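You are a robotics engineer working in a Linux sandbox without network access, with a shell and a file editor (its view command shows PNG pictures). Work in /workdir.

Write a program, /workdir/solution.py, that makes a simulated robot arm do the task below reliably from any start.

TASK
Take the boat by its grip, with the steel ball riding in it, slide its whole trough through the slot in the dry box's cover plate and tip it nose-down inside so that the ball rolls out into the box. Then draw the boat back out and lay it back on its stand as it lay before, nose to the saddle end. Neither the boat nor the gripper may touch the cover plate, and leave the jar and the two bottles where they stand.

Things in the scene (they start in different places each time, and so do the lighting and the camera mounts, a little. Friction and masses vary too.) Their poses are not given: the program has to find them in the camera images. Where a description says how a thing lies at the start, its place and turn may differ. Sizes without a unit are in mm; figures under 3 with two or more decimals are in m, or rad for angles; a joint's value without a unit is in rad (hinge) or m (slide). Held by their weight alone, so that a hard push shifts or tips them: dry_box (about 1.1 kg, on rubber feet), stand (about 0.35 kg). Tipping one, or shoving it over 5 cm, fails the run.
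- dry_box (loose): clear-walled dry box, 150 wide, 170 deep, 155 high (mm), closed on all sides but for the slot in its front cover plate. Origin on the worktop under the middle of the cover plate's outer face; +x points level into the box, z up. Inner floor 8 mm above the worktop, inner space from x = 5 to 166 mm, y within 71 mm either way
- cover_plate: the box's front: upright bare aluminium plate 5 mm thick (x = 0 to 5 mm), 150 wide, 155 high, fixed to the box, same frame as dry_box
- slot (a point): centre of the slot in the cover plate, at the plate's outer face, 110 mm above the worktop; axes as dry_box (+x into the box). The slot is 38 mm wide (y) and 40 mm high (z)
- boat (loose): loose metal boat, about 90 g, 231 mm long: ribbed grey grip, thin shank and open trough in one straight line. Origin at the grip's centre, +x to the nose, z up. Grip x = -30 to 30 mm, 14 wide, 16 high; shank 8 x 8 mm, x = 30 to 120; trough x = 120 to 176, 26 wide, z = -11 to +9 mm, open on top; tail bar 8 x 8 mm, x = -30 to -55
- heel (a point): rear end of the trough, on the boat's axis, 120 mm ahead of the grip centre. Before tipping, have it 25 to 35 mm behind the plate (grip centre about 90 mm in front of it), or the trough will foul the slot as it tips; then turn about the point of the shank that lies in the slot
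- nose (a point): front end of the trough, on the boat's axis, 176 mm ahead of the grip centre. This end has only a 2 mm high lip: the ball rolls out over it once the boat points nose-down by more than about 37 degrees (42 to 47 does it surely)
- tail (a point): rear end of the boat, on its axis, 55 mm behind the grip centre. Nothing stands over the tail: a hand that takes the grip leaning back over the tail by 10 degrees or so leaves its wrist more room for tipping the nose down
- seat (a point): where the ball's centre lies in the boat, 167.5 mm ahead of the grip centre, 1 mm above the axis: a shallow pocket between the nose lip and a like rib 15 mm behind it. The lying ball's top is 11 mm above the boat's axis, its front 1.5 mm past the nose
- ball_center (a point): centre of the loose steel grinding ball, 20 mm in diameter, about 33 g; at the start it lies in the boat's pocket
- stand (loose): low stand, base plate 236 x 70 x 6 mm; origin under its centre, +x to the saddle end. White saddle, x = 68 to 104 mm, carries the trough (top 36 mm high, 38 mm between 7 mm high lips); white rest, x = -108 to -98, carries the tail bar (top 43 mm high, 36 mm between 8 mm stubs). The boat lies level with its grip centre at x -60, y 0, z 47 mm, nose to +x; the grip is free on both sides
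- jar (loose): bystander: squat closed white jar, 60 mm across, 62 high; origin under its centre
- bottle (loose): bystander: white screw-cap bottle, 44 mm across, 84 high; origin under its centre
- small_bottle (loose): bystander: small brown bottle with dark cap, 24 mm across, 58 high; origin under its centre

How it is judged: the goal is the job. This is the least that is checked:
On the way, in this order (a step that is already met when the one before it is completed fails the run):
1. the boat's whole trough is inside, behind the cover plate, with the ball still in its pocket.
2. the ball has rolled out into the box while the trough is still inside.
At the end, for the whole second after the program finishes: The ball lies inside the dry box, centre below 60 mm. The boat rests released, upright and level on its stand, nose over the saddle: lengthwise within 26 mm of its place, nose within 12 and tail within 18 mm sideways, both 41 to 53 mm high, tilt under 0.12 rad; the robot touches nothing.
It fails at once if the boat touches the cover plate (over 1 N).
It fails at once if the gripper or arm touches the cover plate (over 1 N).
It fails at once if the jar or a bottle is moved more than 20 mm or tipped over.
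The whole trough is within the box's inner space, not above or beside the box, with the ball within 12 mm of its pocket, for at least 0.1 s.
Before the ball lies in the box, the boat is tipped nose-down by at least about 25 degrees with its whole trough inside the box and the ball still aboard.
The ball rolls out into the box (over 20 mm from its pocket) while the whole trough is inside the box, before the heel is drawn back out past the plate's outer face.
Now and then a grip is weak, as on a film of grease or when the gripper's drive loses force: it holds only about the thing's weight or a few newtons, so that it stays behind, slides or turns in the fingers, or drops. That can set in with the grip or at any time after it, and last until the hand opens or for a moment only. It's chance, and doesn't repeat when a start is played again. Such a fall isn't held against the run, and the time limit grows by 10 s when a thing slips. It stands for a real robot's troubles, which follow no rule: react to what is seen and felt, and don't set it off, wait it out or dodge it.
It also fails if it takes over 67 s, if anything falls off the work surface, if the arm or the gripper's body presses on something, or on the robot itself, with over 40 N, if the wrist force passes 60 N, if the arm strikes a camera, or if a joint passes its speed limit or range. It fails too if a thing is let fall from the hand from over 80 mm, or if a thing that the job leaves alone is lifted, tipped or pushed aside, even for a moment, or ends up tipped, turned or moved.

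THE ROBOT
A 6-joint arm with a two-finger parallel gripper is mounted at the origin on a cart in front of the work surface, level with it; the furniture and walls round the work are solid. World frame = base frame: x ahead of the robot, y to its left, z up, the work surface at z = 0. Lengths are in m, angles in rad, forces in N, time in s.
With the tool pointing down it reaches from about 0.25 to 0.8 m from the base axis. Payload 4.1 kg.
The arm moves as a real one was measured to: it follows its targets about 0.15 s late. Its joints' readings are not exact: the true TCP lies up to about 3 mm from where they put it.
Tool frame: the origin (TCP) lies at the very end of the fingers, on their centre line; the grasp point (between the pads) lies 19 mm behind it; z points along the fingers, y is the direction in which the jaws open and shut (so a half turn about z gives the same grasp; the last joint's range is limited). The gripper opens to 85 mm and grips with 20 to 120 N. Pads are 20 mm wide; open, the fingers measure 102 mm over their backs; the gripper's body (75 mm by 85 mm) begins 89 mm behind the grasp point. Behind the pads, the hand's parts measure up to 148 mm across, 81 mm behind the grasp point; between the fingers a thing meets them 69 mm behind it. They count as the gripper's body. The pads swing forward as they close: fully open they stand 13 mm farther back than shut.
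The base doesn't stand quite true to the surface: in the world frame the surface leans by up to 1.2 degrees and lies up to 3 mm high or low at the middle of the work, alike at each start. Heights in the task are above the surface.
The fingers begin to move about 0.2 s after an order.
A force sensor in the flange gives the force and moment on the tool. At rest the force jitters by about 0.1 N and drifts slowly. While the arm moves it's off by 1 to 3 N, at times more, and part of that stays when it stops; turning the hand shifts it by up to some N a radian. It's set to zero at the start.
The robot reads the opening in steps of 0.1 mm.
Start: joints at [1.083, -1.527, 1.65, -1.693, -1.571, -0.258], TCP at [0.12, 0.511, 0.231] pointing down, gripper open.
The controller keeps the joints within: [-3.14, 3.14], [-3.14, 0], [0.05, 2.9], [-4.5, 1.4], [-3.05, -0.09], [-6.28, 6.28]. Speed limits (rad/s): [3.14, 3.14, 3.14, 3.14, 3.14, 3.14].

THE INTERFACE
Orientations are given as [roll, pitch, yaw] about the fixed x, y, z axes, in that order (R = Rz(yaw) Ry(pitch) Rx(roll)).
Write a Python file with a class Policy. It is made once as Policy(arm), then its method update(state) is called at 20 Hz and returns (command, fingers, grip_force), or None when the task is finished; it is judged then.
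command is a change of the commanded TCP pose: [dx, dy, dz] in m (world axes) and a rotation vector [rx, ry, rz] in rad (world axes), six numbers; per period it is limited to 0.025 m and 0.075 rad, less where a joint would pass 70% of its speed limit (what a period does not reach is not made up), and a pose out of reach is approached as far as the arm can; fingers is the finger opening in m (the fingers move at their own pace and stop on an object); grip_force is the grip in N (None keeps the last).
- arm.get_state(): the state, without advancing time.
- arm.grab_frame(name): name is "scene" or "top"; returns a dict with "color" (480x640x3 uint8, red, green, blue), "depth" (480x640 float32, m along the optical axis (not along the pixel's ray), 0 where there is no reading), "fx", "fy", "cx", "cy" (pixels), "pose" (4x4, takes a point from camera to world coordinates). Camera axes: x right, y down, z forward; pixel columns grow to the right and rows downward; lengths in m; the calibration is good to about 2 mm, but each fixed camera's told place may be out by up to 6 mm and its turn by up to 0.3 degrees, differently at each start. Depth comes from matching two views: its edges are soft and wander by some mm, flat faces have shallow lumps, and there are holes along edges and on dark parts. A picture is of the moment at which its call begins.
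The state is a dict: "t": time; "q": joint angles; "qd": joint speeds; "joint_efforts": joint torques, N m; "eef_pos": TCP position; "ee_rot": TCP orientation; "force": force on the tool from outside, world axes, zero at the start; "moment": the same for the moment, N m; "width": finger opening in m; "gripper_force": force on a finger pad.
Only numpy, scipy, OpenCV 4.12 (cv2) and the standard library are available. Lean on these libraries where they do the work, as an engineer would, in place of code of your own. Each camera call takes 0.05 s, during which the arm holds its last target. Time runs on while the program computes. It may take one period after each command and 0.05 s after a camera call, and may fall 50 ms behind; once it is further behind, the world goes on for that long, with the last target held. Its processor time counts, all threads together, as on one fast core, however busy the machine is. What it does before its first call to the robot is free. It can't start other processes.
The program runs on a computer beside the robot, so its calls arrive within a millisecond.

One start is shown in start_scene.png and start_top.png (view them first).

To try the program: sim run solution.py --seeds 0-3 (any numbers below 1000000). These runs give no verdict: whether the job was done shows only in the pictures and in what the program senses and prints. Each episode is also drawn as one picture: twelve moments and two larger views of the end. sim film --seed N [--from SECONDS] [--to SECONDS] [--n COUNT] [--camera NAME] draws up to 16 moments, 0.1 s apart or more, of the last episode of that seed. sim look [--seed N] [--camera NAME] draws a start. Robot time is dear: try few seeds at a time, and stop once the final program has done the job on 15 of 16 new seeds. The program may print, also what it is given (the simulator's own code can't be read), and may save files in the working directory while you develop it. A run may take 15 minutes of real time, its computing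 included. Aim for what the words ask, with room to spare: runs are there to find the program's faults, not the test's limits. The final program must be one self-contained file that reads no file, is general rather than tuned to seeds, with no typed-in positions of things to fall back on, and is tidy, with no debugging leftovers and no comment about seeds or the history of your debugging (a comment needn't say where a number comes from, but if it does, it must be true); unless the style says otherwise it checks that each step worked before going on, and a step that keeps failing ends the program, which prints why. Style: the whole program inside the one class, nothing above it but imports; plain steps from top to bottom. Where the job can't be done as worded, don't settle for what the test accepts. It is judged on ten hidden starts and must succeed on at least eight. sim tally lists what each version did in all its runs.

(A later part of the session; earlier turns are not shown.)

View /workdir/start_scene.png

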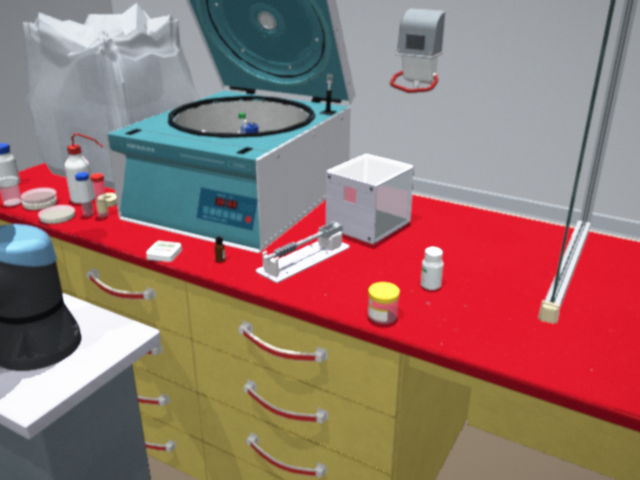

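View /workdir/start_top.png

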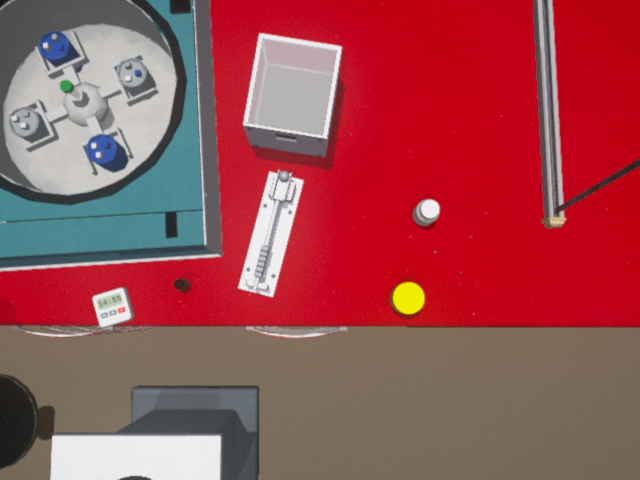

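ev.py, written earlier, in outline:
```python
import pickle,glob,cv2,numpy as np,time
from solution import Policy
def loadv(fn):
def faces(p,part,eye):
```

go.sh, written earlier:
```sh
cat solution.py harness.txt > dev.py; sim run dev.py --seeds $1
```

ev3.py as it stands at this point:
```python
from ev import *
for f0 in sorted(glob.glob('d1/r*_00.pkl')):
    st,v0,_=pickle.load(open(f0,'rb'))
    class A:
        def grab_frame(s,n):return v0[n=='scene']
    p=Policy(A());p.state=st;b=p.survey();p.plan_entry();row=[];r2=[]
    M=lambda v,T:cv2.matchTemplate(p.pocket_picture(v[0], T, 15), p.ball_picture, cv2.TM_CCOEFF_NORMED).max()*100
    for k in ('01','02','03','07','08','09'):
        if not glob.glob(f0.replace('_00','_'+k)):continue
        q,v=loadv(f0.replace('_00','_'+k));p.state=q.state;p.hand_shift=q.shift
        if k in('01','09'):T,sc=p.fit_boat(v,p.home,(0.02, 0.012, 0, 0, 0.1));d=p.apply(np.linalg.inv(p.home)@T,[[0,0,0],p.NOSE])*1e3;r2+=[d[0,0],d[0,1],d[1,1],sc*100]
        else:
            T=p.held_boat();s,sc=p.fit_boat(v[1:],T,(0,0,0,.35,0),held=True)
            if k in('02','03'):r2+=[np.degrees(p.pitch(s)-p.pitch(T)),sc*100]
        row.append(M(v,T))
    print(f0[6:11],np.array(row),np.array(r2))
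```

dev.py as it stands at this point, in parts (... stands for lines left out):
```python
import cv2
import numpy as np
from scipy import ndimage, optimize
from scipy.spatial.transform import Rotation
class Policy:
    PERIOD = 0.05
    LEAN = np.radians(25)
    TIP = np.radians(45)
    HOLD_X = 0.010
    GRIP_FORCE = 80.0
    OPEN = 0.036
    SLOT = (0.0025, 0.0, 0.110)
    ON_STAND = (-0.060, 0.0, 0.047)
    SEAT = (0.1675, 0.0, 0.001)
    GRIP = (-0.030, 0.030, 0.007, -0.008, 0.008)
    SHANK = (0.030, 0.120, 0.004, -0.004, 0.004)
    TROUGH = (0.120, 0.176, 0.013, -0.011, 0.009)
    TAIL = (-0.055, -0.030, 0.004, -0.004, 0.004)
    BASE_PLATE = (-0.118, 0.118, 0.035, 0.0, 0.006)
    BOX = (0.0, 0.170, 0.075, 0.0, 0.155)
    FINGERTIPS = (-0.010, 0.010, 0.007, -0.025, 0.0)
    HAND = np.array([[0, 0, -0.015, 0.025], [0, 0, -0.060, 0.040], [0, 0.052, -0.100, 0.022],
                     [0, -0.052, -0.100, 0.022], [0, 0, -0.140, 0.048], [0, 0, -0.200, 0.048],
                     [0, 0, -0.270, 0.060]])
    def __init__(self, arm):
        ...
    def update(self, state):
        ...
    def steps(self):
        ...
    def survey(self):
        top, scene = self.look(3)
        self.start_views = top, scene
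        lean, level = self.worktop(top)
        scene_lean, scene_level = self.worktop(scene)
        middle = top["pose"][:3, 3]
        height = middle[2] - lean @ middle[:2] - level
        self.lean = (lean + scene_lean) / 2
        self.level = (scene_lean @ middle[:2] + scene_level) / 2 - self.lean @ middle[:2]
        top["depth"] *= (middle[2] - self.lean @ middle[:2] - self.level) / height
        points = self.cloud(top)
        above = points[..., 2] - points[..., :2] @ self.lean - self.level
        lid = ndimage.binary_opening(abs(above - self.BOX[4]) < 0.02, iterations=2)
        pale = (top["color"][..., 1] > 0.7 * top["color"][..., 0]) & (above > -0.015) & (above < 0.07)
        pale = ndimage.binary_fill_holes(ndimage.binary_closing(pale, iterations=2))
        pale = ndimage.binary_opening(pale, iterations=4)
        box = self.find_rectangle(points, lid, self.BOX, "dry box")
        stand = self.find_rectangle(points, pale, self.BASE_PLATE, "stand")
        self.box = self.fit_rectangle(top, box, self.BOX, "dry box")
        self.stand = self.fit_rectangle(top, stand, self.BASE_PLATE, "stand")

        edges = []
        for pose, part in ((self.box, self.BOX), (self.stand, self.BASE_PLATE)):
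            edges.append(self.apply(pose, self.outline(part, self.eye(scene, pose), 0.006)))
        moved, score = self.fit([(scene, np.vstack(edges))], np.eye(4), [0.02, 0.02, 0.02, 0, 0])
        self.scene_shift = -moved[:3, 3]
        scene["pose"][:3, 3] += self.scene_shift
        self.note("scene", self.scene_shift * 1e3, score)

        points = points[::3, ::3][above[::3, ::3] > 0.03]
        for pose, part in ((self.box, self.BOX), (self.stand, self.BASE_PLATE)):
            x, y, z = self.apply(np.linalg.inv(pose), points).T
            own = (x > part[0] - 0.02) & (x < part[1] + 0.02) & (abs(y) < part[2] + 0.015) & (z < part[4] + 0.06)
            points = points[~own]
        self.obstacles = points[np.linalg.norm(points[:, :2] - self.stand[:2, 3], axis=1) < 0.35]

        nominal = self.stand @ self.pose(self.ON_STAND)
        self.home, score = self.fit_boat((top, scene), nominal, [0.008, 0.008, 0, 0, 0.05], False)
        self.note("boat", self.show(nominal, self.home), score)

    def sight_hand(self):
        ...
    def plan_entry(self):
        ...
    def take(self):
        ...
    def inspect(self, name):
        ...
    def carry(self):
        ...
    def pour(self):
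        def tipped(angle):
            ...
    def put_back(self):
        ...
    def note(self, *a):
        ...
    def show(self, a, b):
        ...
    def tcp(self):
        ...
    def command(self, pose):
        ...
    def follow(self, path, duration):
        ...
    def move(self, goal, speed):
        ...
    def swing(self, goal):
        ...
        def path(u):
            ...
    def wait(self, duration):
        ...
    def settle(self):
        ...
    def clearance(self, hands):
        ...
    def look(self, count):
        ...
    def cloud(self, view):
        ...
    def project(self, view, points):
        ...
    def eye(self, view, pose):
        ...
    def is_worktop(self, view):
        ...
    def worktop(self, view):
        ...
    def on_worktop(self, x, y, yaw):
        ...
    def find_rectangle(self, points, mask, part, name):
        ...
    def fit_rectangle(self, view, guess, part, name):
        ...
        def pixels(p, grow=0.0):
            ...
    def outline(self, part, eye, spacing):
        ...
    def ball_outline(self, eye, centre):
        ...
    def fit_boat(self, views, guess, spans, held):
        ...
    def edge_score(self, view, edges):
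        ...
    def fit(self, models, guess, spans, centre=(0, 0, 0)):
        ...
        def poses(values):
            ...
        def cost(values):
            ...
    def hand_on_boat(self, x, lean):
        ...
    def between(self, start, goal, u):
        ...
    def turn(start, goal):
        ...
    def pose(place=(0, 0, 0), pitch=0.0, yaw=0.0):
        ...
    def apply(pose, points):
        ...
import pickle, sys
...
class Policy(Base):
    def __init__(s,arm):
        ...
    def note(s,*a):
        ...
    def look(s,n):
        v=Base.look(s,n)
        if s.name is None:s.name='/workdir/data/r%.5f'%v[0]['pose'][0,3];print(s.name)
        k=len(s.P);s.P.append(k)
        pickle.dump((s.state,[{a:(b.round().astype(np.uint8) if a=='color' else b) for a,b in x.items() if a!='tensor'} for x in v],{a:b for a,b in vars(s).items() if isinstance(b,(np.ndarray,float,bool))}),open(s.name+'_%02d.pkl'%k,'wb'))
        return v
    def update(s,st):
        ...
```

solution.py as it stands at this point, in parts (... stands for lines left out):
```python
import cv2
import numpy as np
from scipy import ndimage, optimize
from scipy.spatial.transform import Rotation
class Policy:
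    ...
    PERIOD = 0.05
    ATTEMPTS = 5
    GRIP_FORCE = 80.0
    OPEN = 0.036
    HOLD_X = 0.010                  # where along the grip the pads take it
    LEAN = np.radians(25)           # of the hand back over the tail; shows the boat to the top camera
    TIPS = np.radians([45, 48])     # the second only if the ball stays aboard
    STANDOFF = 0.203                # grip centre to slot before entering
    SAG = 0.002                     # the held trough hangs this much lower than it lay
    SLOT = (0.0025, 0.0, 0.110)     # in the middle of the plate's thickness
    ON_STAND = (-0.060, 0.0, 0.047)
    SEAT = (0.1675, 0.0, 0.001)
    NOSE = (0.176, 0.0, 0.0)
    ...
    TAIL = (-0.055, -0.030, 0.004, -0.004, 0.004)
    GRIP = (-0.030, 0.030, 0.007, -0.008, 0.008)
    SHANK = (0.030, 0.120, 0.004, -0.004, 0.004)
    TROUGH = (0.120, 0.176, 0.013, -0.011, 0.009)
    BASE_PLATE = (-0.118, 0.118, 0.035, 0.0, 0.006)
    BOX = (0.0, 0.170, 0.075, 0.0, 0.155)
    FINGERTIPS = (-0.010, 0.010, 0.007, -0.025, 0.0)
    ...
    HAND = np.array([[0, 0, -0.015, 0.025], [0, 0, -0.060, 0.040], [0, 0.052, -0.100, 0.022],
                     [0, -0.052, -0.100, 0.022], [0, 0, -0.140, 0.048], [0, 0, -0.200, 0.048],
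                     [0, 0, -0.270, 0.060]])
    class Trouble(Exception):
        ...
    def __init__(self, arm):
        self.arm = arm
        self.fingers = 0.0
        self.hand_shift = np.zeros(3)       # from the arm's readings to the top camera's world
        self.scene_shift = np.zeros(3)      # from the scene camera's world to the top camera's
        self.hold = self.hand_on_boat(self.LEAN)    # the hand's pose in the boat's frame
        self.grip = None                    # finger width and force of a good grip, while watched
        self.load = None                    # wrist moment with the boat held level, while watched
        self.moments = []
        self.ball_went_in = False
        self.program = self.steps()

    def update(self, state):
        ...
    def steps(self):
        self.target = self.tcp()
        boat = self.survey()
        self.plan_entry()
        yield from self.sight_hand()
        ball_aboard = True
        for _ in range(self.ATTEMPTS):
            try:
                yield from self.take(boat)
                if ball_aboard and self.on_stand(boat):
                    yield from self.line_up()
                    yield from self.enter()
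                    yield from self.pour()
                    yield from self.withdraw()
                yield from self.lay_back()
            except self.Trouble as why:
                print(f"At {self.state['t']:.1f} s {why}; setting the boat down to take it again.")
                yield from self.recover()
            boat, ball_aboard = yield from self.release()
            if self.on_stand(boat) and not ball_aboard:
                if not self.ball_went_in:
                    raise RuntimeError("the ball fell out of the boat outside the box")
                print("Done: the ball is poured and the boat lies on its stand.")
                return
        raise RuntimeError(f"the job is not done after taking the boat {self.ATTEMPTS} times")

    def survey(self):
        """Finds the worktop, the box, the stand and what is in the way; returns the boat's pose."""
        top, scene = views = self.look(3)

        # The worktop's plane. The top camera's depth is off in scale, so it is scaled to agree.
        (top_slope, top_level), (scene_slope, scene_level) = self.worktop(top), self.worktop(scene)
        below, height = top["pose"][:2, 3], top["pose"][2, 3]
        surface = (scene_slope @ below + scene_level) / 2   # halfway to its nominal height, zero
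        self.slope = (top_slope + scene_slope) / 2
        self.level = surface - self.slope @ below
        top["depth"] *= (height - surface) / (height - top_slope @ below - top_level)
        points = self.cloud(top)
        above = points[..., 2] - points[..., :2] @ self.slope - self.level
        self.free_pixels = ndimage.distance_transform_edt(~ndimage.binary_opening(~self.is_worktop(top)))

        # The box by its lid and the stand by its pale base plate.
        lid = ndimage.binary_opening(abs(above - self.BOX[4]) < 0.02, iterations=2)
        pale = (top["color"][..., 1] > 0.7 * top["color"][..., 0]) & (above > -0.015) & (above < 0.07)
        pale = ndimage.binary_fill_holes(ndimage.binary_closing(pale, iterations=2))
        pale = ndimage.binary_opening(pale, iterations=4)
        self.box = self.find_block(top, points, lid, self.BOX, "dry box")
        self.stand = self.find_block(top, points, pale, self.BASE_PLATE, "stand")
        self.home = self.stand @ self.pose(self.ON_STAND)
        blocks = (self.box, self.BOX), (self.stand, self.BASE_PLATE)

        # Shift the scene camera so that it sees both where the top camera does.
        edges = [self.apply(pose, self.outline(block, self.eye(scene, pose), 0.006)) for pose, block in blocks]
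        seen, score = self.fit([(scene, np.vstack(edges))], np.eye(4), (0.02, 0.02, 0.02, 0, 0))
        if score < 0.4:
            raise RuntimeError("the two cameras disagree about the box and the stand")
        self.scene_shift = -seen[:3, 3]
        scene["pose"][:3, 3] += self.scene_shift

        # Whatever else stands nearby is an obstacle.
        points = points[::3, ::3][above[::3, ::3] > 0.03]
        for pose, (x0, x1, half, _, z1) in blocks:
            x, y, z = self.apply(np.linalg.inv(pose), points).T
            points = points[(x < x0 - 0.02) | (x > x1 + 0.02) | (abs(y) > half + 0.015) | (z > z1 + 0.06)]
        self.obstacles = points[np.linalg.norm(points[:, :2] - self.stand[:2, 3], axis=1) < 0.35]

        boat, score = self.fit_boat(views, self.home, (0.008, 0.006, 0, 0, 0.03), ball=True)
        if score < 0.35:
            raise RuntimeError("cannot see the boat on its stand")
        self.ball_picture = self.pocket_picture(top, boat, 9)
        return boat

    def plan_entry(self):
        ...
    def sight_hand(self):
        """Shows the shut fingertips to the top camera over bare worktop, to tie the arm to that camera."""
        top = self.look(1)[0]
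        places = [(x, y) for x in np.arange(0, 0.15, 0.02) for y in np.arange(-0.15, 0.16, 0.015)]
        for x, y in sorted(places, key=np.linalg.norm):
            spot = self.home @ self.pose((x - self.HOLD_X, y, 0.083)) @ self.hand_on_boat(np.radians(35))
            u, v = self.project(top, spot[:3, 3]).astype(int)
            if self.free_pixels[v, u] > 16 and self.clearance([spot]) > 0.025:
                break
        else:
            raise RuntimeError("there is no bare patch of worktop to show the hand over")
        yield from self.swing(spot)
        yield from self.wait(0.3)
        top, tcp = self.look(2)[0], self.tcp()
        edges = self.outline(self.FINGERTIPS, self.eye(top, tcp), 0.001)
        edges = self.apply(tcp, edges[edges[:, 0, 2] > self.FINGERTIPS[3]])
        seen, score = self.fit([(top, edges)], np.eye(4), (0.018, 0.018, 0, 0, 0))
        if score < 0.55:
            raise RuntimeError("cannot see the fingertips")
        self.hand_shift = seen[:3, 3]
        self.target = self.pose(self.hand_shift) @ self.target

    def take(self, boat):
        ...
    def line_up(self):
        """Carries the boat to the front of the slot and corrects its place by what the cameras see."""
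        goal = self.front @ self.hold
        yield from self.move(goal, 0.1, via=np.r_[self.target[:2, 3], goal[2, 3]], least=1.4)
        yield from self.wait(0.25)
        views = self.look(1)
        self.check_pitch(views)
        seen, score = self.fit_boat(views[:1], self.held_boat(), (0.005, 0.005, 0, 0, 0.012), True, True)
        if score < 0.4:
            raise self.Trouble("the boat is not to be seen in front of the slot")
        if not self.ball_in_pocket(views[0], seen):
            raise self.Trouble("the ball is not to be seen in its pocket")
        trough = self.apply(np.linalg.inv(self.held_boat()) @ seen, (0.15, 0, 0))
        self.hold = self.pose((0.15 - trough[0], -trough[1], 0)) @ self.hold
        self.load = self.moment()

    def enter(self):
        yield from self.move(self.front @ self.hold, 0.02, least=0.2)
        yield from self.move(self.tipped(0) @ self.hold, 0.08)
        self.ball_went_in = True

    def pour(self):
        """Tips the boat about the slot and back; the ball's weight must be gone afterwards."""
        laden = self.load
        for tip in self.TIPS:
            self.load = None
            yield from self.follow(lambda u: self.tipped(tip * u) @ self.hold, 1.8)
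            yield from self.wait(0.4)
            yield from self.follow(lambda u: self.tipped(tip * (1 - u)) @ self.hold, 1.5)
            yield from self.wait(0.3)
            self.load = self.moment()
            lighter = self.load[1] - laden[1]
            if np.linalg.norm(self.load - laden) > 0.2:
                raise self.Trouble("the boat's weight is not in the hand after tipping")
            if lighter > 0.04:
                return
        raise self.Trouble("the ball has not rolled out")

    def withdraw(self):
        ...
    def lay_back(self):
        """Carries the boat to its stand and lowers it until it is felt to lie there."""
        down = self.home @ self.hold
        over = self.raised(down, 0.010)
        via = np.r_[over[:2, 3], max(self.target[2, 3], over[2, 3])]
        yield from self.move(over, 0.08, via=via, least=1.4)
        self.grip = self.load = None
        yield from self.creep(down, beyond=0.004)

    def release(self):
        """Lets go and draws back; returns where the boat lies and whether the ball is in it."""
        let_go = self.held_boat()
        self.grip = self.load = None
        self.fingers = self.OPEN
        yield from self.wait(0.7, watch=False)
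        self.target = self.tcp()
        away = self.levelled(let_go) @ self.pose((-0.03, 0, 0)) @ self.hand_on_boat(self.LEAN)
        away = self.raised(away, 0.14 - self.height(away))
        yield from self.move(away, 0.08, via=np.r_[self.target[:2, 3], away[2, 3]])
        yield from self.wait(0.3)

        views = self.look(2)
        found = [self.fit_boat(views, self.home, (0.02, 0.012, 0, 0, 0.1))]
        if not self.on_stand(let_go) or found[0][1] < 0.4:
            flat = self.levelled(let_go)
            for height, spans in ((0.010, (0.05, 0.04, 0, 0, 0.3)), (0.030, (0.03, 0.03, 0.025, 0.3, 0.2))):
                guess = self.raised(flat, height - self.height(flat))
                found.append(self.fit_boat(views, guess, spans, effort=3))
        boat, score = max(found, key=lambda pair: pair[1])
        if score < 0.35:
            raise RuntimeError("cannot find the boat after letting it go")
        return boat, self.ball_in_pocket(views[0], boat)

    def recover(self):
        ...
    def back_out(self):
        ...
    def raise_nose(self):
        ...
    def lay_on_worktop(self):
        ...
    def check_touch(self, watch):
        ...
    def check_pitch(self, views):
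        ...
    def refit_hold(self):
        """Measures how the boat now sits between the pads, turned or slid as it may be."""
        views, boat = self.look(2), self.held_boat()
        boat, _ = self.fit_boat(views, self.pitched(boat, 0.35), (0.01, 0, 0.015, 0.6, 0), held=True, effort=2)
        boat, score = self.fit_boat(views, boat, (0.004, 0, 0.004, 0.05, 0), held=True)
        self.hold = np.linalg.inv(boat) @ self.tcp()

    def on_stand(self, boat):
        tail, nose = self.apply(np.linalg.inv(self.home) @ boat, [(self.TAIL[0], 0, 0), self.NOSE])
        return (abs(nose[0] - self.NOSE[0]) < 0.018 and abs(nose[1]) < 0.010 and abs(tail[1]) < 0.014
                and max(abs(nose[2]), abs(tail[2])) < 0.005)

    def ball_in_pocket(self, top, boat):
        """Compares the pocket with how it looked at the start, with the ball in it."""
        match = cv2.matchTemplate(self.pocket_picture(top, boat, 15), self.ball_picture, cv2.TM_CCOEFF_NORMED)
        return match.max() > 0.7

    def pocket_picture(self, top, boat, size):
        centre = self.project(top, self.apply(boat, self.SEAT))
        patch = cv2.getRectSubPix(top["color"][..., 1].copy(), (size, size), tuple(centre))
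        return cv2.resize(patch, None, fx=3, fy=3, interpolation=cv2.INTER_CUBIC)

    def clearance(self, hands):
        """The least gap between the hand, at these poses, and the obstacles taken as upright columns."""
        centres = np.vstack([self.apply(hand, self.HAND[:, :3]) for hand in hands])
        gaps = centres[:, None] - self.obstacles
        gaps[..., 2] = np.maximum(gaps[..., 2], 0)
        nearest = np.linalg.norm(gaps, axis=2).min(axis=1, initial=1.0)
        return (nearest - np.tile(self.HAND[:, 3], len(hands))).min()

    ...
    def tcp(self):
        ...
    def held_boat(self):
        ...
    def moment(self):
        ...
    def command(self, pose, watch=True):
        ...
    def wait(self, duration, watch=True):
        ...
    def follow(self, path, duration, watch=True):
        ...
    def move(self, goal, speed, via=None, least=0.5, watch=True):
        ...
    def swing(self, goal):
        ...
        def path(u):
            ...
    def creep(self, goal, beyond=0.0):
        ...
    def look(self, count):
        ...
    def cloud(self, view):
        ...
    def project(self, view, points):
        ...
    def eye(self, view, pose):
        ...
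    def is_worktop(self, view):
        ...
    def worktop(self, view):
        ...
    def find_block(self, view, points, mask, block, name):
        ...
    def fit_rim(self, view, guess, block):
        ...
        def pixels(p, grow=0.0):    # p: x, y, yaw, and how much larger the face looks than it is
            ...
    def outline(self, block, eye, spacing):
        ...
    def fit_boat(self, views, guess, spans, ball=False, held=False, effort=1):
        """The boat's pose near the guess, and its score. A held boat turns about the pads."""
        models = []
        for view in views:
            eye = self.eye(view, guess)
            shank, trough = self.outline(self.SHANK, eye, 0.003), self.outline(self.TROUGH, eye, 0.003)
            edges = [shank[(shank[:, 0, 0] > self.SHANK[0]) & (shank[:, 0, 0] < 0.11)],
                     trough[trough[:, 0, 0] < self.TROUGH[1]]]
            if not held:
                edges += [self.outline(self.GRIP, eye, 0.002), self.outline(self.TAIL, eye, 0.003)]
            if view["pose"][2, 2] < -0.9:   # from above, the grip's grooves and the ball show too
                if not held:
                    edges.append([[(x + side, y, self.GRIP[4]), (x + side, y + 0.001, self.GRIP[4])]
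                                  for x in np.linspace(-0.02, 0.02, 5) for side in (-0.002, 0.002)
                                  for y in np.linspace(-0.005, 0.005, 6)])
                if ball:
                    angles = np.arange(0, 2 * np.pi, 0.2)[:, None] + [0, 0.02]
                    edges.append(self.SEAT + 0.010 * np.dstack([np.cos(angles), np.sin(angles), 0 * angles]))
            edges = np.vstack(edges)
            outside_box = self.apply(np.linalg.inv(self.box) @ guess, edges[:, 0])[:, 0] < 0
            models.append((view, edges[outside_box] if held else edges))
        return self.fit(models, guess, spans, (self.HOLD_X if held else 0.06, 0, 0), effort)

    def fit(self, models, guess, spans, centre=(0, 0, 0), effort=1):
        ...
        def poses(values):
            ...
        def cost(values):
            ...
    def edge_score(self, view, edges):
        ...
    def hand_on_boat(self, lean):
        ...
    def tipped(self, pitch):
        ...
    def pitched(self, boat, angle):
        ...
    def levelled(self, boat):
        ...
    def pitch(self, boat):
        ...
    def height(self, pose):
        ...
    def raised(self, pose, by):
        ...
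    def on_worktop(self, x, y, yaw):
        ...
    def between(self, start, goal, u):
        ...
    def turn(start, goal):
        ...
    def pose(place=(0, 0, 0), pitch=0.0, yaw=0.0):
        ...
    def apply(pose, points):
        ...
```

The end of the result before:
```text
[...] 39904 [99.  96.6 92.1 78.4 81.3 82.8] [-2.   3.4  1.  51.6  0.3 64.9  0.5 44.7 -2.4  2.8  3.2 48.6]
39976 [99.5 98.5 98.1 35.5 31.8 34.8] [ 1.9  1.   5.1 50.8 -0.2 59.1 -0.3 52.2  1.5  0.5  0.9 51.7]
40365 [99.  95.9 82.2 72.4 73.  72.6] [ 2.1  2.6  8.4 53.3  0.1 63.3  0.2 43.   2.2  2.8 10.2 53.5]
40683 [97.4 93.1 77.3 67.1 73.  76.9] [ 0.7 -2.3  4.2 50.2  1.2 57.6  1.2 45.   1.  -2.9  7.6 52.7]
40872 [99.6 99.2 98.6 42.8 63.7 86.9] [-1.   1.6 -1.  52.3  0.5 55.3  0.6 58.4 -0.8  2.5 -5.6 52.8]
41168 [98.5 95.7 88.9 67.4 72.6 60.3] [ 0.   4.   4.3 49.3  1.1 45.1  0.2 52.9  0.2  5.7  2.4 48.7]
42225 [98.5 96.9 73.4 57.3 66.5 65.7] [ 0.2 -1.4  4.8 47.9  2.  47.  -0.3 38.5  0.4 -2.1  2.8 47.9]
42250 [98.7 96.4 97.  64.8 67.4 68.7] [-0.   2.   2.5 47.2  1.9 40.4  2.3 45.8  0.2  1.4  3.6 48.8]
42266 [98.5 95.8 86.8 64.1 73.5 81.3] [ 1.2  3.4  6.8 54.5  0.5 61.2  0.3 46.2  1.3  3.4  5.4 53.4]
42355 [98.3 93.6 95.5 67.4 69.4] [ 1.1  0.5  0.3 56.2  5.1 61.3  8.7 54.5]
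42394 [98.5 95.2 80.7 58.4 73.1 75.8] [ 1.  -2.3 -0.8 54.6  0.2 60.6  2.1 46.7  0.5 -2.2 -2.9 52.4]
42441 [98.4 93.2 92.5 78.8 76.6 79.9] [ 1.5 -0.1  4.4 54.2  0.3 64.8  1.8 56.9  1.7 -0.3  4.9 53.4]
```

```bash
cd /workdir; cat > ev3.py <<'E'
from ev import *
def patch(p,top,boat,m):
    x,y=np.meshgrid(np.arange(-.014-m,.0061+m,.001),np.arange(-.007-m,.0071+m,.001))
    uv=p.project(top,p.apply(boat,p.SEAT+np.dstack([x,y,0*x]))).astype(np.float32)
    g=cv2.remap(np.log(top['color'][...,1]+10),uv,None,cv2.INTER_CUBIC);return g[:,2:]-g[:,:-2]
ims=[]
for f0 in sorted(glob.glob('d1/r*_00.pkl')):
    st,v0,_=pickle.load(open(f0,'rb'))
    class A:
        def grab_frame(s,n):return v0[n=='scene']
    p=Policy(A());p.state=st;b=p.survey();p.plan_entry();row=[];r2=[];v=p.look(1)
    b,_=p.fit_boat(v[:1],p.home,(.008,.004,0,0,.03),ball=True)
    t=patch(p,v[0],b,0);r=[]
    for k in ('01','02','03','07','08','09'):
        if not glob.glob(f0.replace('_00','_'+k)):r.append(r[-1]*0);continue
        q,v=loadv(f0.replace('_00','_'+k));p.state=q.state;p.hand_shift=q.shift
        T=p.home if k in('01','09') else p.held_boat()
        a=patch(p,v[0],T,.005);row.append(100*cv2.matchTemplate(a,t,cv2.TM_SQDIFF).min()/(t*t).sum());r2.append(100*cv2.matchTemplate(a,t,cv2.TM_CCORR_NORMED).max())
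        r.append(cv2.resize(cv2.getRectSubPix(v[0]['color'],(21,21),tuple(p.project(v[0],p.apply(T,p.SEAT))))[...,::-1],(120,120),interpolation=cv2.INTER_CUBIC))
    print(f0[6:11],np.array(row),np.array(r2));ims.append(np.vstack(r))
cv2.imwrite('a.png',np.hstack(ims))
E
python3 ev3.py
```

View /workdir/a.png

```text
39663 [ 3.9  4.3 11.8 67.9 64.1 95.6] [98.1 97.9 94.  56.6 64.8 24.3]
39786 [ 6.2 35.9 30.5 83.5 62.  70.9] [96.8 85.1 86.5 43.  65.4 61.9]
39904 [ 1.6 16.6 18.  79.6 75.5 69.8] [99.2 91.8 90.8 49.4 57.2 69.2]
39976 [  2.5  15.   24.1 129.  107.5  91.6] [98.8 92.5 89.3 25.3 24.6 40.6]
40365 [ 5.3 12.2 13.1 73.6 82.2 76.8] [97.3 93.8 93.5 61.  61.3 65. ]
40683 [ 3.5 18.1 20.6 65.1 79.3 81.5] [98.2 90.8 90.8 59.1 46.3 43. ]
40872 [ 2.8  9.6 35.8 76.9 80.7 72.6] [98.7 95.1 84.  48.4 45.8 53.2]
41168 [ 1.6 16.3 24.9 56.1 52.1 74.4] [99.2 95.  92.1 67.2 69.3 51.1]
42225 [ 1.3  6.8  9.9 61.5 86.3 65.1] [99.3 96.7 96.2 64.1 37.5 60.6]
42250 [ 2.7 17.  42.6 62.5 61.8 57. ] [98.6 92.8 77.  61.7 62.6 66.5]
42266 [ 4.8  9.7 13.5 63.7 65.8 66.7] [97.6 95.  93.4 61.3 69.5 61.5]
42355 [ 7.2  9.3 12.5 63.2 68.2] [96.4 95.2 94.7 61.  64. ]
42394 [ 4.4  8.2 24.8 68.4 63.7 72.3] [97.8 96.4 90.9 59.2 64.9 65. ]
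42441 [ 5.8 24.9 32.5 87.3 76.4 61.4] [97.1 88.3 87.5 40.9 48.6 63.6]
[ WARN:0@5.844] global loadsave.cpp:1063 imwrite_ Unsupported depth image for selected encoder is fallbacked to CV_8U.
```

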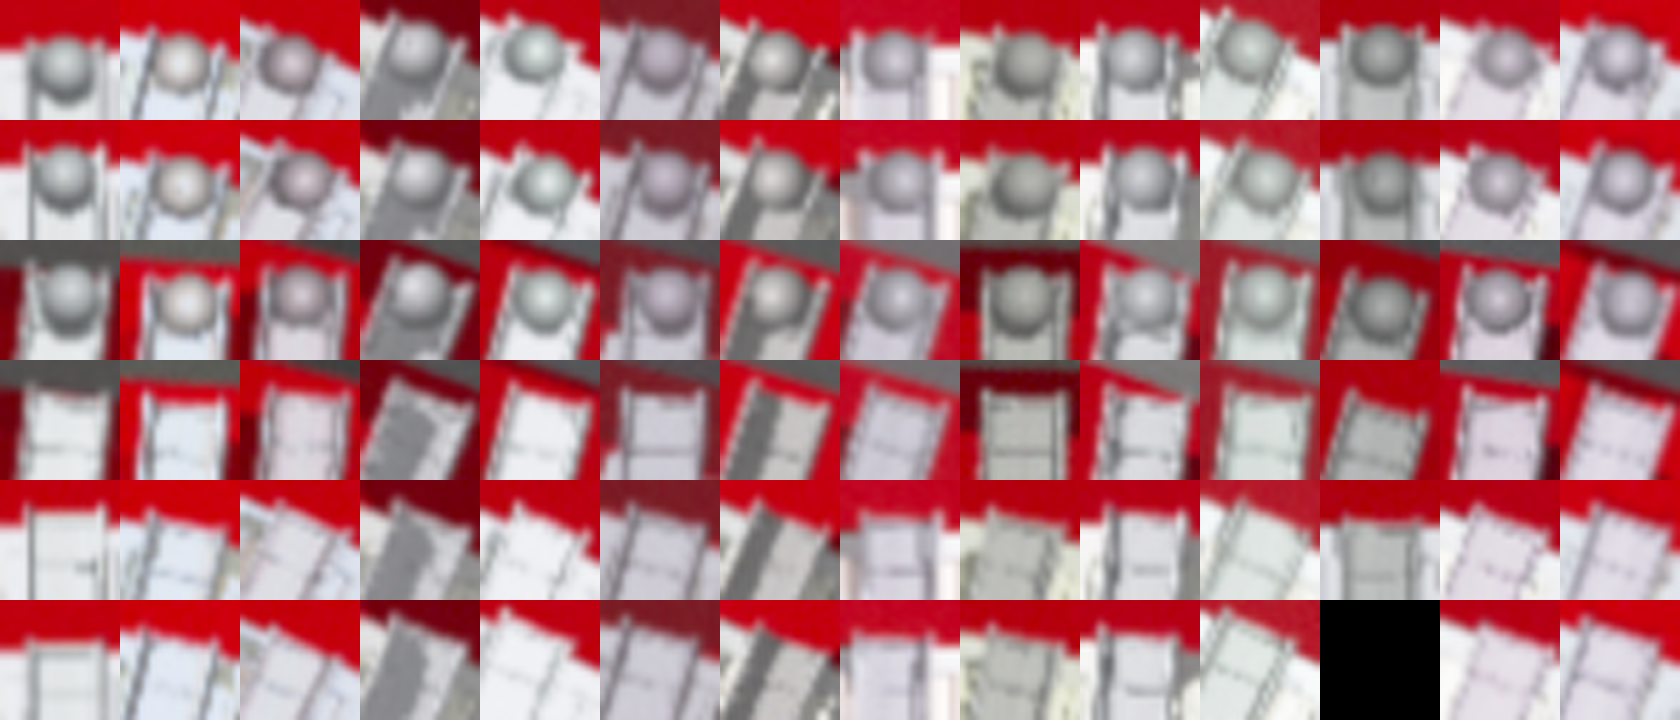

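```bash
cd /workdir; python3 - <<'E'
s=open('solution.py').read()
def rep(a,b):
    global s
    assert s.count(a)==1,a
    s=s.replace(a,b)
rep('''        self.ball_went_in = False
''','''        self.entered = False                # the trough has been in the box
        self.poured = False
''')
a=s.index("        ball_aboard = True");b=s.index('        raise RuntimeError(f"the job is not')
s=s[:a]+'''        for _ in range(self.ATTEMPTS):
            try:
                yield from self.take(boat)
                if self.on_stand(boat) and not self.poured:
                    yield from self.line_up()
                    yield from self.enter()
                    yield from self.pour()
                    yield from self.withdraw()
                yield from self.lay_back()
            except self.Trouble as why:
                print(f"At {self.state['t']:.1f} s {why}; setting the boat down.")
                yield from self.recover()
            let_go = self.held_boat()
            yield from self.release(let_go)
            views = self.look(2)
            boat = self.find_boat(views, let_go)
            if self.on_stand(boat) and not self.poured and not self.ball_in_pocket(views[0], boat):
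                if not self.entered:
                    raise RuntimeError("the ball fell out of the boat outside the box")
                self.poured = True
            if self.poured and self.on_stand(let_go) and self.on_stand(boat):
                print("Done: the boat is emptied and lies on its stand.")
                return
'''+s[b:]
rep("self.fit_boat(views, self.home, (0.008, 0.006, 0, 0, 0.03), ball=True)","self.fit_boat([top], self.home, (0.008, 0.004, 0, 0, 0.04), ball=True)")
rep("top, scene = views = self.look(3)","top, scene = self.look(3)")
rep("self.pocket_picture(top, boat, 9)","self.pocket_shading(top, boat, 0)")
s=s.replace("self.ball_picture","self.ball_shading")
rep('''        if not self.ball_in_pocket(views[0], seen):
            raise self.Trouble("the ball is not to be seen in its pocket")
''','')
rep("(0.005, 0.005, 0, 0, 0.012), True, True)","(0.005, 0.005, 0, 0, 0.012),\n                                    ball=True, held=True)")
rep("self.ball_went_in = True","self.entered = True")
rep('''            lighter = self.load[1] - laden[1]
''','')
rep('''            if lighter > 0.04:
                return''','''            if self.load[1] - laden[1] > 0.04:
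                self.poured = True
                return''')
a=s.index("    def release(self)");b=s.index('        self.grip = self.load = None',a)
s=s[:a]+'''    def release(self, let_go):
        """Opens the fingers and draws the hand up and back, out of the cameras' way."""
'''+s[b:]
rep('''        yield from self.wait(0.3)

        views = self.look(2)
        found = [self.fit_boat(views, self.home, (0.02, 0.012, 0, 0, 0.1))]
        if not self.on_stand(let_go) or found[0][1] < 0.4:''','''        yield from self.wait(0.3)

    def find_boat(self, views, let_go):
        """Looks for the boat on its stand and, unless it was laid there, round where it was let go."""
        found = [self.fit_boat(views, self.home, (0.015, 0.005, 0, 0, 0.05))]
        if not self.on_stand(let_go) or found[0][1] < 0.38:''')
rep("        return boat, self.ball_in_pocket(views[0], boat)\n","        return boat\n")
rep("abs(tail[1]) < 0.014","abs(tail[1]) < 0.016")
rep("self.HOLD_X if held else 0.06","self.HOLD_X if held else 0.15")
rep("boat, score = self.fit_boat(views, boat, (0.004","boat, _ = self.fit_boat(views, boat, (0.004")
a=s.index("        match = cv2.matchTemplate");b=s.index('    def clearance')
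s=s[:a]+'''        shading = self.pocket_shading(top, boat, 7)
        return cv2.matchTemplate(shading, self.ball_shading, cv2.TM_CCORR_NORMED).max() > 0.76

    def pocket_shading(self, top, boat, margin):
        """How the brightness changes along the boat, on a 1 mm grid over the pocket and a margin."""
        x, y = np.meshgrid(np.arange(-14 - margin, 7 + margin), np.arange(-7 - margin, 8 + margin))
        pixels = self.project(top, self.apply(boat, self.SEAT + 0.001 * np.dstack([x, y, 0 * x])))
        bright = cv2.remap(np.log(top["color"][..., 1] + 10), pixels.astype(np.float32), None, cv2.INTER_CUBIC)
        return bright[:, 2:] - bright[:, :-2]

'''+s[b:]
open('solution.py','w').write(s)
E
cat > harness.txt <<'E'

import pickle, sys
Base=Policy
FAULTS={}
class Policy(Base):
    def __init__(s,arm):
        np.set_printoptions(suppress=True,precision=1,linewidth=200)
        s.L=[];s.k=0;s.name=None;s.phase={};s.f0=None;s.fdone=False;Base.__init__(s,arm)
        for n in 'sight_hand take line_up enter pour withdraw lay_back release recover back_out raise_nose lay_on_worktop'.split():
            def w(*a,n=n,f=getattr(s,n)):
                s.phase.setdefault(n,s.state['t']);s.cur=n;print('%s@%.1f'%(n,s.state['t']),end=' ');return f(*a)
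            setattr(s,n,w)
        s.cur='';s.worst=0
    def fit_boat(s,v,g,sp,**k):
        T,sc=Base.fit_boat(s,v,g,sp,**k);d=np.linalg.inv(g)@T
        print('\n  fit',len(v),sp,'%.2f'%sc,'d',(s.apply(d,[.15,0,0])-[.15,0,0])*1e3,'pitch %.1f'%np.degrees(s.pitch(T)),'home',s.apply(np.linalg.inv(s.home)@T,[[0,0,0],s.NOSE]).ravel()*1e3,end=' ');return T,sc
    def creep(s,g,**k):
        r=yield from Base.creep(s,g,**k);print('creep',r,'%.1f'%((s.tcp()-g)[2,3]*1e3),end=' ');return r
    def ball_in_pocket(s,top,boat):
        print('ball %.2f'%cv2.matchTemplate(s.pocket_shading(top, boat, 7), s.ball_shading, cv2.TM_CCORR_NORMED).max(),end=' ');return Base.ball_in_pocket(s,top,boat)
    def look(s,n):
        v=Base.look(s,n)
        if s.name is None:s.name='/workdir/data/r%.5f'%v[0]['pose'][0,3];print(s.name,end=' ')
        pickle.dump((s.state,[{a:(b.round().astype(np.uint8) if a=='color' else b) for a,b in x.items() if a!='tensor'} for x in v],{a:b for a,b in vars(s).items() if isinstance(b,(np.ndarray,float,bool)) and a!='free_pixels'}),open(s.name+'_%02d.pkl'%s.k,'wb'));s.k+=1
        return v
    def update(s,st):
        r=Base.update(s,st)
        if s.name:
            with open(s.name+'_log.txt','a' if s.L else 'w') as f:np.savetxt(f,[np.r_[st['t'],st['force'],st['moment'],st['width'],st['gripper_force'],st['eef_pos'],st['ee_rot'],st['q']]],'%.5f')
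            s.L.append((s.cur,s.moments[-1],s.load))
            f=FAULTS.get(s.name[-5:])
            if f and r is not None and not s.fdone and f[0] in s.phase and st['t']>s.phase[f[0]]+f[1]:
                if s.f0 is None:s.f0=st['t'];print('INJECT',f,end=' ')
                if st['t']>s.f0+f[2] or s.fingers>0:s.fdone=True
                else:r=(r[0],f[3],r[2])
        if r is None and hasattr(s,'mouth'):
            dev=lambda ph:max([np.linalg.norm(m-l) for c,m,l in s.L if c in ph and l is not None] or [0])
            pm=np.array([m for c,m,l in s.L if c=='pour'])
            print('SUM skew %.0f'%np.degrees(s.turn(s.box,s.mouth)[2]),'shift',s.hand_shift*1e3,'dev carry %.3f enter %.3f out %.3f back %.3f'%tuple(dev([p]) for p in('line_up','enter','withdraw','lay_back')),
              'pour jump %.3f side %.3f lighter %.3f'%(np.abs(np.diff(pm,2,axis=0)).max(),np.ptp(pm[:,[0,2]],axis=0).max(),pm[-1,1]-pm[0,1]) if len(pm)>5 else '')
        return r
E
rm -f data/r0*; sh go.sh 20-27 | grep -vE "drawn|printed"
```

```text
seed 20: ran (26.34 s, 0.29 s of it while the program computed)
  peaks (forces smoothed over 0.04 s; joint_speed as a share of its limit): {'wrist_N': 4.6, 'joint_speed': 0.49}
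    /workdir/data/r0.42905 
      fit 1 (0.008, 0.004, 0, 0, 0.04) 0.51 d [ 1.1  0.7 -0. ] pitch -0.0 home [  1.1   0.3   0.  177.1   0.7  -0. ] sight_hand@0.0 take@5.9 creep False 0.5 
      fit 1 (0, 0, 0, 0.35, 0) 0.53 d [-0.  -0.   2.5] pitch -1.0 home [  1.    0.3  14.5 176.9  -0.   17.6] line_up@10.5 
      fit 1 (0, 0, 0, 0.35, 0) 0.65 d [-0.   0.   0.4] pitch -0.1 home [ 25.6  50.   64.8 197.    9.9  65.2] 
      fit 1 (0.005, 0.005, 0, 0, 0.012) 0.64 d [ 0.2  0.9 -0. ] pitch 0.0 home [ 26.2  51.3  64.8 197.4  10.7  64.7] enter@12.3 pour@14.0 withdraw@18.0 lay_back@19.5 creep True 1.0 release@22.3 
      fit 2 (0.015, 0.005, 0, 0, 0.05) 0.49 d [-0.4  1.2 -0. ] pitch -0.0 home [ -0.4   0.4   0.  175.6   1.4  -0. ] Done: the boat is emptied and lies on its stand.
    SUM skew 0 shift [-3.1 -7.4  0. ] dev carry 0.063 enter 0.072 out 0.063 back 0.072 pour jump 0.047 side 0.069 lighter 0.059
seed 21: ran (26.37 s, 0.33 s of it while the program computed)
  peaks (forces smoothed over 0.04 s; joint_speed as a share of its limit): {'wrist_N': 4.1, 'joint_speed': 0.51}
    /workdir/data/r0.42168 
      fit 1 (0.008, 0.004, 0, 0, 0.04) 0.47 d [1.7 0.8 0. ] pitch 0.0 home [  1.7   2.    0.  177.7   0.5   0. ] sight_hand@0.0 take@6.0 creep False 0.5 
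      fit 1 (0, 0, 0, 0.35, 0) 0.61 d [-0.  -0.  -0.8] pitch 0.3 home [  1.6   2.1  14.8 177.6   0.   13.7] line_up@10.6 
      fit 1 (0, 0, 0, 0.35, 0) 0.59 d [-0.  0. -1.] pitch 0.4 home [ 18.6  55.1  64.9 194.   70.6  63.6] 
      fit 1 (0.005, 0.005, 0, 0, 0.012) 0.73 d [ 0.1 -0.3  0. ] pitch 0.0 home [ 18.9  53.4  64.8 194.   70.5  64.7] enter@12.3 pour@14.1 withdraw@18.1 lay_back@19.5 creep True 1.0 release@22.4 
      fit 2 (0.015, 0.005, 0, 0, 0.05) 0.51 d [ 0.3 -1.  -0. ] pitch 0.0 home [  0.3   0.2  -0.  176.3  -1.2  -0. ] Done: the boat is emptied and lies on its stand.
    SUM skew 2 shift [4.1 5.9 0. ] dev carry 0.077 enter 0.072 out 0.076 back 0.068 pour jump 0.102 side 0.087 lighter 0.056
seed 22: ran (26.54 s, 0.34 s of it while the program computed)
  peaks (forces smoothed over 0.04 s; joint_speed as a share of its limit): {'wrist_N': 4.1, 'joint_speed': 0.49}
    /workdir/data/r0.42507 
      fit 1 (0.008, 0.004, 0, 0, 0.04) 0.50 d [-2.1 -1.5 -0. ] pitch -0.0 home [ -2.1  -0.5  -0.  173.9  -1.7  -0. ] sight_hand@0.0 take@6.0 creep False 0.5 
      fit 1 (0, 0, 0, 0.35, 0) 0.48 d [-0.  -0.   2.4] pitch -1.0 home [ -2.3  -0.5  14.6 173.7  -0.   17.5] line_up@10.6 
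      fit 1 (0, 0, 0, 0.35, 0) 0.47 d [-0.  0.  1.] pitch -0.4 home [ 38.4  48.7  64.7 214.3  41.6  66. ] 
      fit 1 (0.005, 0.005, 0, 0, 0.012) 0.80 d [ 1.1 -0.7 -0. ] pitch 0.0 home [ 39.5  47.9  64.8 215.4  40.9  64.7] enter@12.4 pour@14.1 withdraw@18.1 lay_back@19.6 creep True 0.6 release@22.5 
      fit 2 (0.015, 0.005, 0, 0, 0.05) 0.49 d [-1.   3.2 -0. ] pitch 0.0 home [ -1.    0.2  -0.  175.    3.7  -0. ] Done: the boat is emptied and lies on its stand.
    SUM skew 4 shift [-2.2 -2.4  0. ] dev carry 0.087 enter 0.064 out 0.083 back 0.065 pour jump 0.062 side 0.046 lighter 0.074
seed 23: ran (34.34 s, 0.54 s of it while the program computed)
  peaks (forces smoothed over 0.04 s; joint_speed as a share of its limit): {'wrist_N': 4.16, 'joint_speed': 0.49}
    /workdir/data/r0.40594 
      fit 1 (0.008, 0.004, 0, 0, 0.04) 0.49 d [ 0.8 -0.8  0. ] pitch -0.0 home [  0.8   0.3   0.  176.8  -1.    0. ] sight_hand@0.0 take@6.0 creep False 0.5 At 9.9 s the grip has changed; setting the boat down.
    recover@9.9 
      fit 2 (0.01, 0, 0.015, 0.6, 0) 0.46 d [-8.3  0.  48.3] pitch 0.1 home [  1.1   0.3   0.5 177.1  -0.    0.3] 
      fit 2 (0.004, 0, 0.004, 0.05, 0) 0.45 d [ 0.4 -0.  -0.3] pitch 0.2 home [  1.5   0.3   0.5 177.5  -0.   -0.1] release@10.9 
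      fit 2 (0.015, 0.005, 0, 0, 0.05) 0.45 d [ 0.6 -1.2 -0. ] pitch 0.0 home [  0.6   0.3   0.  176.6  -1.5  -0. ] ball 0.91 take@13.7 creep False 0.5 
      fit 1 (0, 0, 0, 0.35, 0) 0.57 d [-0.   0.  -1.8] pitch 0.8 home [  0.4   0.3  14.8 176.4  -0.   12.5] line_up@18.4 
      fit 1 (0, 0, 0, 0.35, 0) 0.45 d [-0.1 -0.  -3.9] pitch 1.6 home [ 21.  -29.7  65.1 192.6   8.8  60.1] 
      fit 1 (0.005, 0.005, 0, 0, 0.012) 0.54 d [-0.5 -2.6  0. ] pitch 0.0 home [ 20.8 -31.2  64.8 192.8   6.1  64.7] enter@20.1 pour@21.9 withdraw@25.9 lay_back@27.3 creep True 0.4 release@30.3 
      fit 2 (0.015, 0.005, 0, 0, 0.05) 0.47 d [ 0.4 -0.5  0. ] pitch -0.0 home [  0.5   2.4   0.  176.4  -1.    0. ] Done: the boat is emptied and lies on its stand.
    SUM skew 12 shift [ 0.6 -3.2  0. ] dev carry 0.054 enter 0.066 out 0.072 back 0.065 pour jump 0.055 side 0.176 lighter 0.057
seed 24: ran (26.47 s, 0.28 s of it while the program computed)
  peaks (forces smoothed over 0.04 s; joint_speed as a share of its limit): {'wrist_N': 3.91, 'joint_speed': 0.5}
    /workdir/data/r0.42101 
      fit 1 (0.008, 0.004, 0, 0, 0.04) 0.47 d [ 0.8  1.2 -0. ] pitch -0.0 home [  0.8   1.7  -0.  176.8   1.1  -0. ] sight_hand@0.0 take@5.9 creep False 0.5 
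      fit 1 (0, 0, 0, 0.35, 0) 0.57 d [-0.  -0.   0.5] pitch -0.2 home [  0.7   1.6  14.7 176.7  -0.1  15.2] line_up@10.5 
      fit 1 (0, 0, 0, 0.35, 0) 0.57 d [-0.  -0.  -0.2] pitch 0.1 home [ 10.4  10.   64.8 182.4  47.5  64.5] 
      fit 1 (0.005, 0.005, 0, 0, 0.012) 0.73 d [2.8 0.3 0. ] pitch 0.0 home [ 12.8  12.5  64.8 185.1  48.2  64.8] enter@12.3 pour@14.0 withdraw@18.0 lay_back@19.5 creep True 0.5 release@22.5 
      fit 2 (0.015, 0.005, 0, 0, 0.05) 0.51 d [-2.1  2.7 -0. ] pitch -0.0 home [ -2.   -0.7  -0.  173.9   3.2  -0. ] Done: the boat is emptied and lies on its stand.
    SUM skew 0 shift [-6.3  7.5  0. ] dev carry 0.037 enter 0.067 out 0.084 back 0.037 pour jump 0.062 side 0.048 lighter 0.049
seed 25: ran (26.52 s, 0.28 s of it while the program computed)
  peaks (forces smoothed over 0.04 s; joint_speed as a share of its limit): {'wrist_N': 4.28, 'joint_speed': 0.51}
    /workdir/data/r0.40442 
      fit 1 (0.008, 0.004, 0, 0, 0.04) 0.46 d [-1.8  0.2 -0. ] pitch -0.0 home [ -1.7  -2.5  -0.  174.2   0.7  -0. ] sight_hand@0.0 take@5.9 creep False 0.5 
      fit 1 (0, 0, 0, 0.35, 0) 0.56 d [-0. -0. -0.] pitch 0.0 home [ -1.9  -2.5  14.8 174.1  -0.   14.7] line_up@10.6 
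      fit 1 (0, 0, 0, 0.35, 0) 0.57 d [-0.   0.  -3.7] pitch 1.5 home [ 75.9  72.8  65.1 248.9  40.6  60.4] 
      fit 1 (0.005, 0.005, 0, 0, 0.012) 0.71 d [-0.7 -0.2  0. ] pitch 0.0 home [ 75.3  73.5  64.9 248.2  40.4  64.8] enter@12.4 pour@14.1 withdraw@18.1 lay_back@19.6 creep True 1.0 release@22.5 
      fit 2 (0.015, 0.005, 0, 0, 0.05) 0.50 d [ 0.8  4.2 -0. ] pitch -0.0 home [  0.9   0.3  -0.  176.8   4.9  -0. ] Done: the boat is emptied and lies on its stand.
    SUM skew 0 shift [-5.7 -2.9  0. ] dev carry 0.110 enter 0.070 out 0.062 back 0.102 pour jump 0.046 side 0.035 lighter 0.007
seed 26: ran (26.39 s, 0.29 s of it while the program computed)
  peaks (forces smoothed over 0.04 s; joint_speed as a share of its limit): {'wrist_N': 3.95, 'joint_speed': 0.48}
    /workdir/data/r0.40150 
      fit 1 (0.008, 0.004, 0, 0, 0.04) 0.54 d [ 0.2 -3.1 -0. ] pitch 0.0 home [  0.2  -1.7   0.  176.2  -3.3  -0. ] sight_hand@0.0 take@5.9 creep False 0.5 
      fit 1 (0, 0, 0, 0.35, 0) 0.57 d [-0.   0.  -2.7] pitch 1.1 home [ -0.   -1.7  14.9 176.   -0.   11.4] line_up@10.5 
      fit 1 (0, 0, 0, 0.35, 0) 0.56 d [-0.  -0.  -3.6] pitch 1.5 home [  2.5  28.2  65.1 173.1  70.9  60.5] 
      fit 1 (0.005, 0.005, 0, 0, 0.012) 0.76 d [ 0.7 -1.4 -0. ] pitch 0.0 home [  3.3  27.7  64.8 174.2  69.6  64.7] enter@12.3 pour@14.0 withdraw@18.0 lay_back@19.5 creep True 0.8 release@22.4 
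      fit 2 (0.015, 0.005, 0, 0, 0.05) 0.51 d [-0.4 -0.4  0. ] pitch 0.0 home [ -0.4   1.8   0.  175.6  -0.7   0. ] Done: the boat is emptied and lies on its stand.
    SUM skew 0 shift [-7.2  3.8  0. ] dev carry 0.041 enter 0.082 out 0.070 back 0.050 pour jump 0.060 side 0.059 lighter 0.061
seed 27: ran (37.5 s, 0.55 s of it while the program computed)
  peaks (forces smoothed over 0.04 s; joint_speed as a share of its limit): {'wrist_N': 5.14, 'joint_speed': 0.51}
    /workdir/data/r0.41108 
      fit 1 (0.008, 0.004, 0, 0, 0.04) 0.49 d [-0.7  3.2 -0. ] pitch -0.0 home [ -0.7   3.4   0.  175.3   3.2  -0. ] sight_hand@0.0 take@6.0 creep False 0.5 At 10.6 s the hand has felt a bump; setting the boat down.
    recover@10.6 
      fit 2 (0.01, 0, 0.015, 0.6, 0) 0.57 d [-3.7 -0.  38.6] pitch 3.8 home [  0.6   3.4  13.6 176.2  -0.1   2.1] 
      fit 2 (0.004, 0, 0.004, 0.05, 0) 0.57 d [ 0.  -0.   0.4] pitch 3.6 home [  0.6   3.4  13.6 176.2  -0.1   2.5] lay_back@11.6 creep True 1.7 release@14.6 
      fit 2 (0.015, 0.005, 0, 0, 0.05) 0.49 d [-2.8 -0.4 -0. ] pitch -0.0 home [ -2.8   0.3   0.  173.2  -0.5  -0. ] ball 0.97 take@17.0 creep False 0.5 
      fit 1 (0, 0, 0, 0.35, 0) 0.66 d [-0.   0.  -0.7] pitch 0.3 home [ -2.9   0.2  14.7 173.1  -0.1  13.8] line_up@21.7 
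      fit 1 (0, 0, 0, 0.35, 0) 0.59 d [-0.  -0.  -0.5] pitch 0.2 home [ 53.8 -58.3  64.8 229.  -41.8  64.1] 
      fit 1 (0.005, 0.005, 0, 0, 0.012) 0.76 d [-0.9 -0.9  0. ] pitch 0.0 home [ 52.9 -58.7  64.8 228.2 -42.9  64.7] enter@23.4 pour@25.2 withdraw@29.2 lay_back@30.6 creep True 1.2 release@33.5 
      fit 2 (0.015, 0.005, 0, 0, 0.05) 0.50 d [0.9 5.  0. ] pitch -0.0 home [  1.    0.4   0.  176.9   5.8   0. ] Done: the boat is emptied and lies on its stand.
    SUM skew 0 shift [ 1.9 -2.4  0. ] dev carry 0.088 enter 0.075 out 0.075 back 0.090 pour jump 0.110 side 0.034 lighter 0.096
8 run
```

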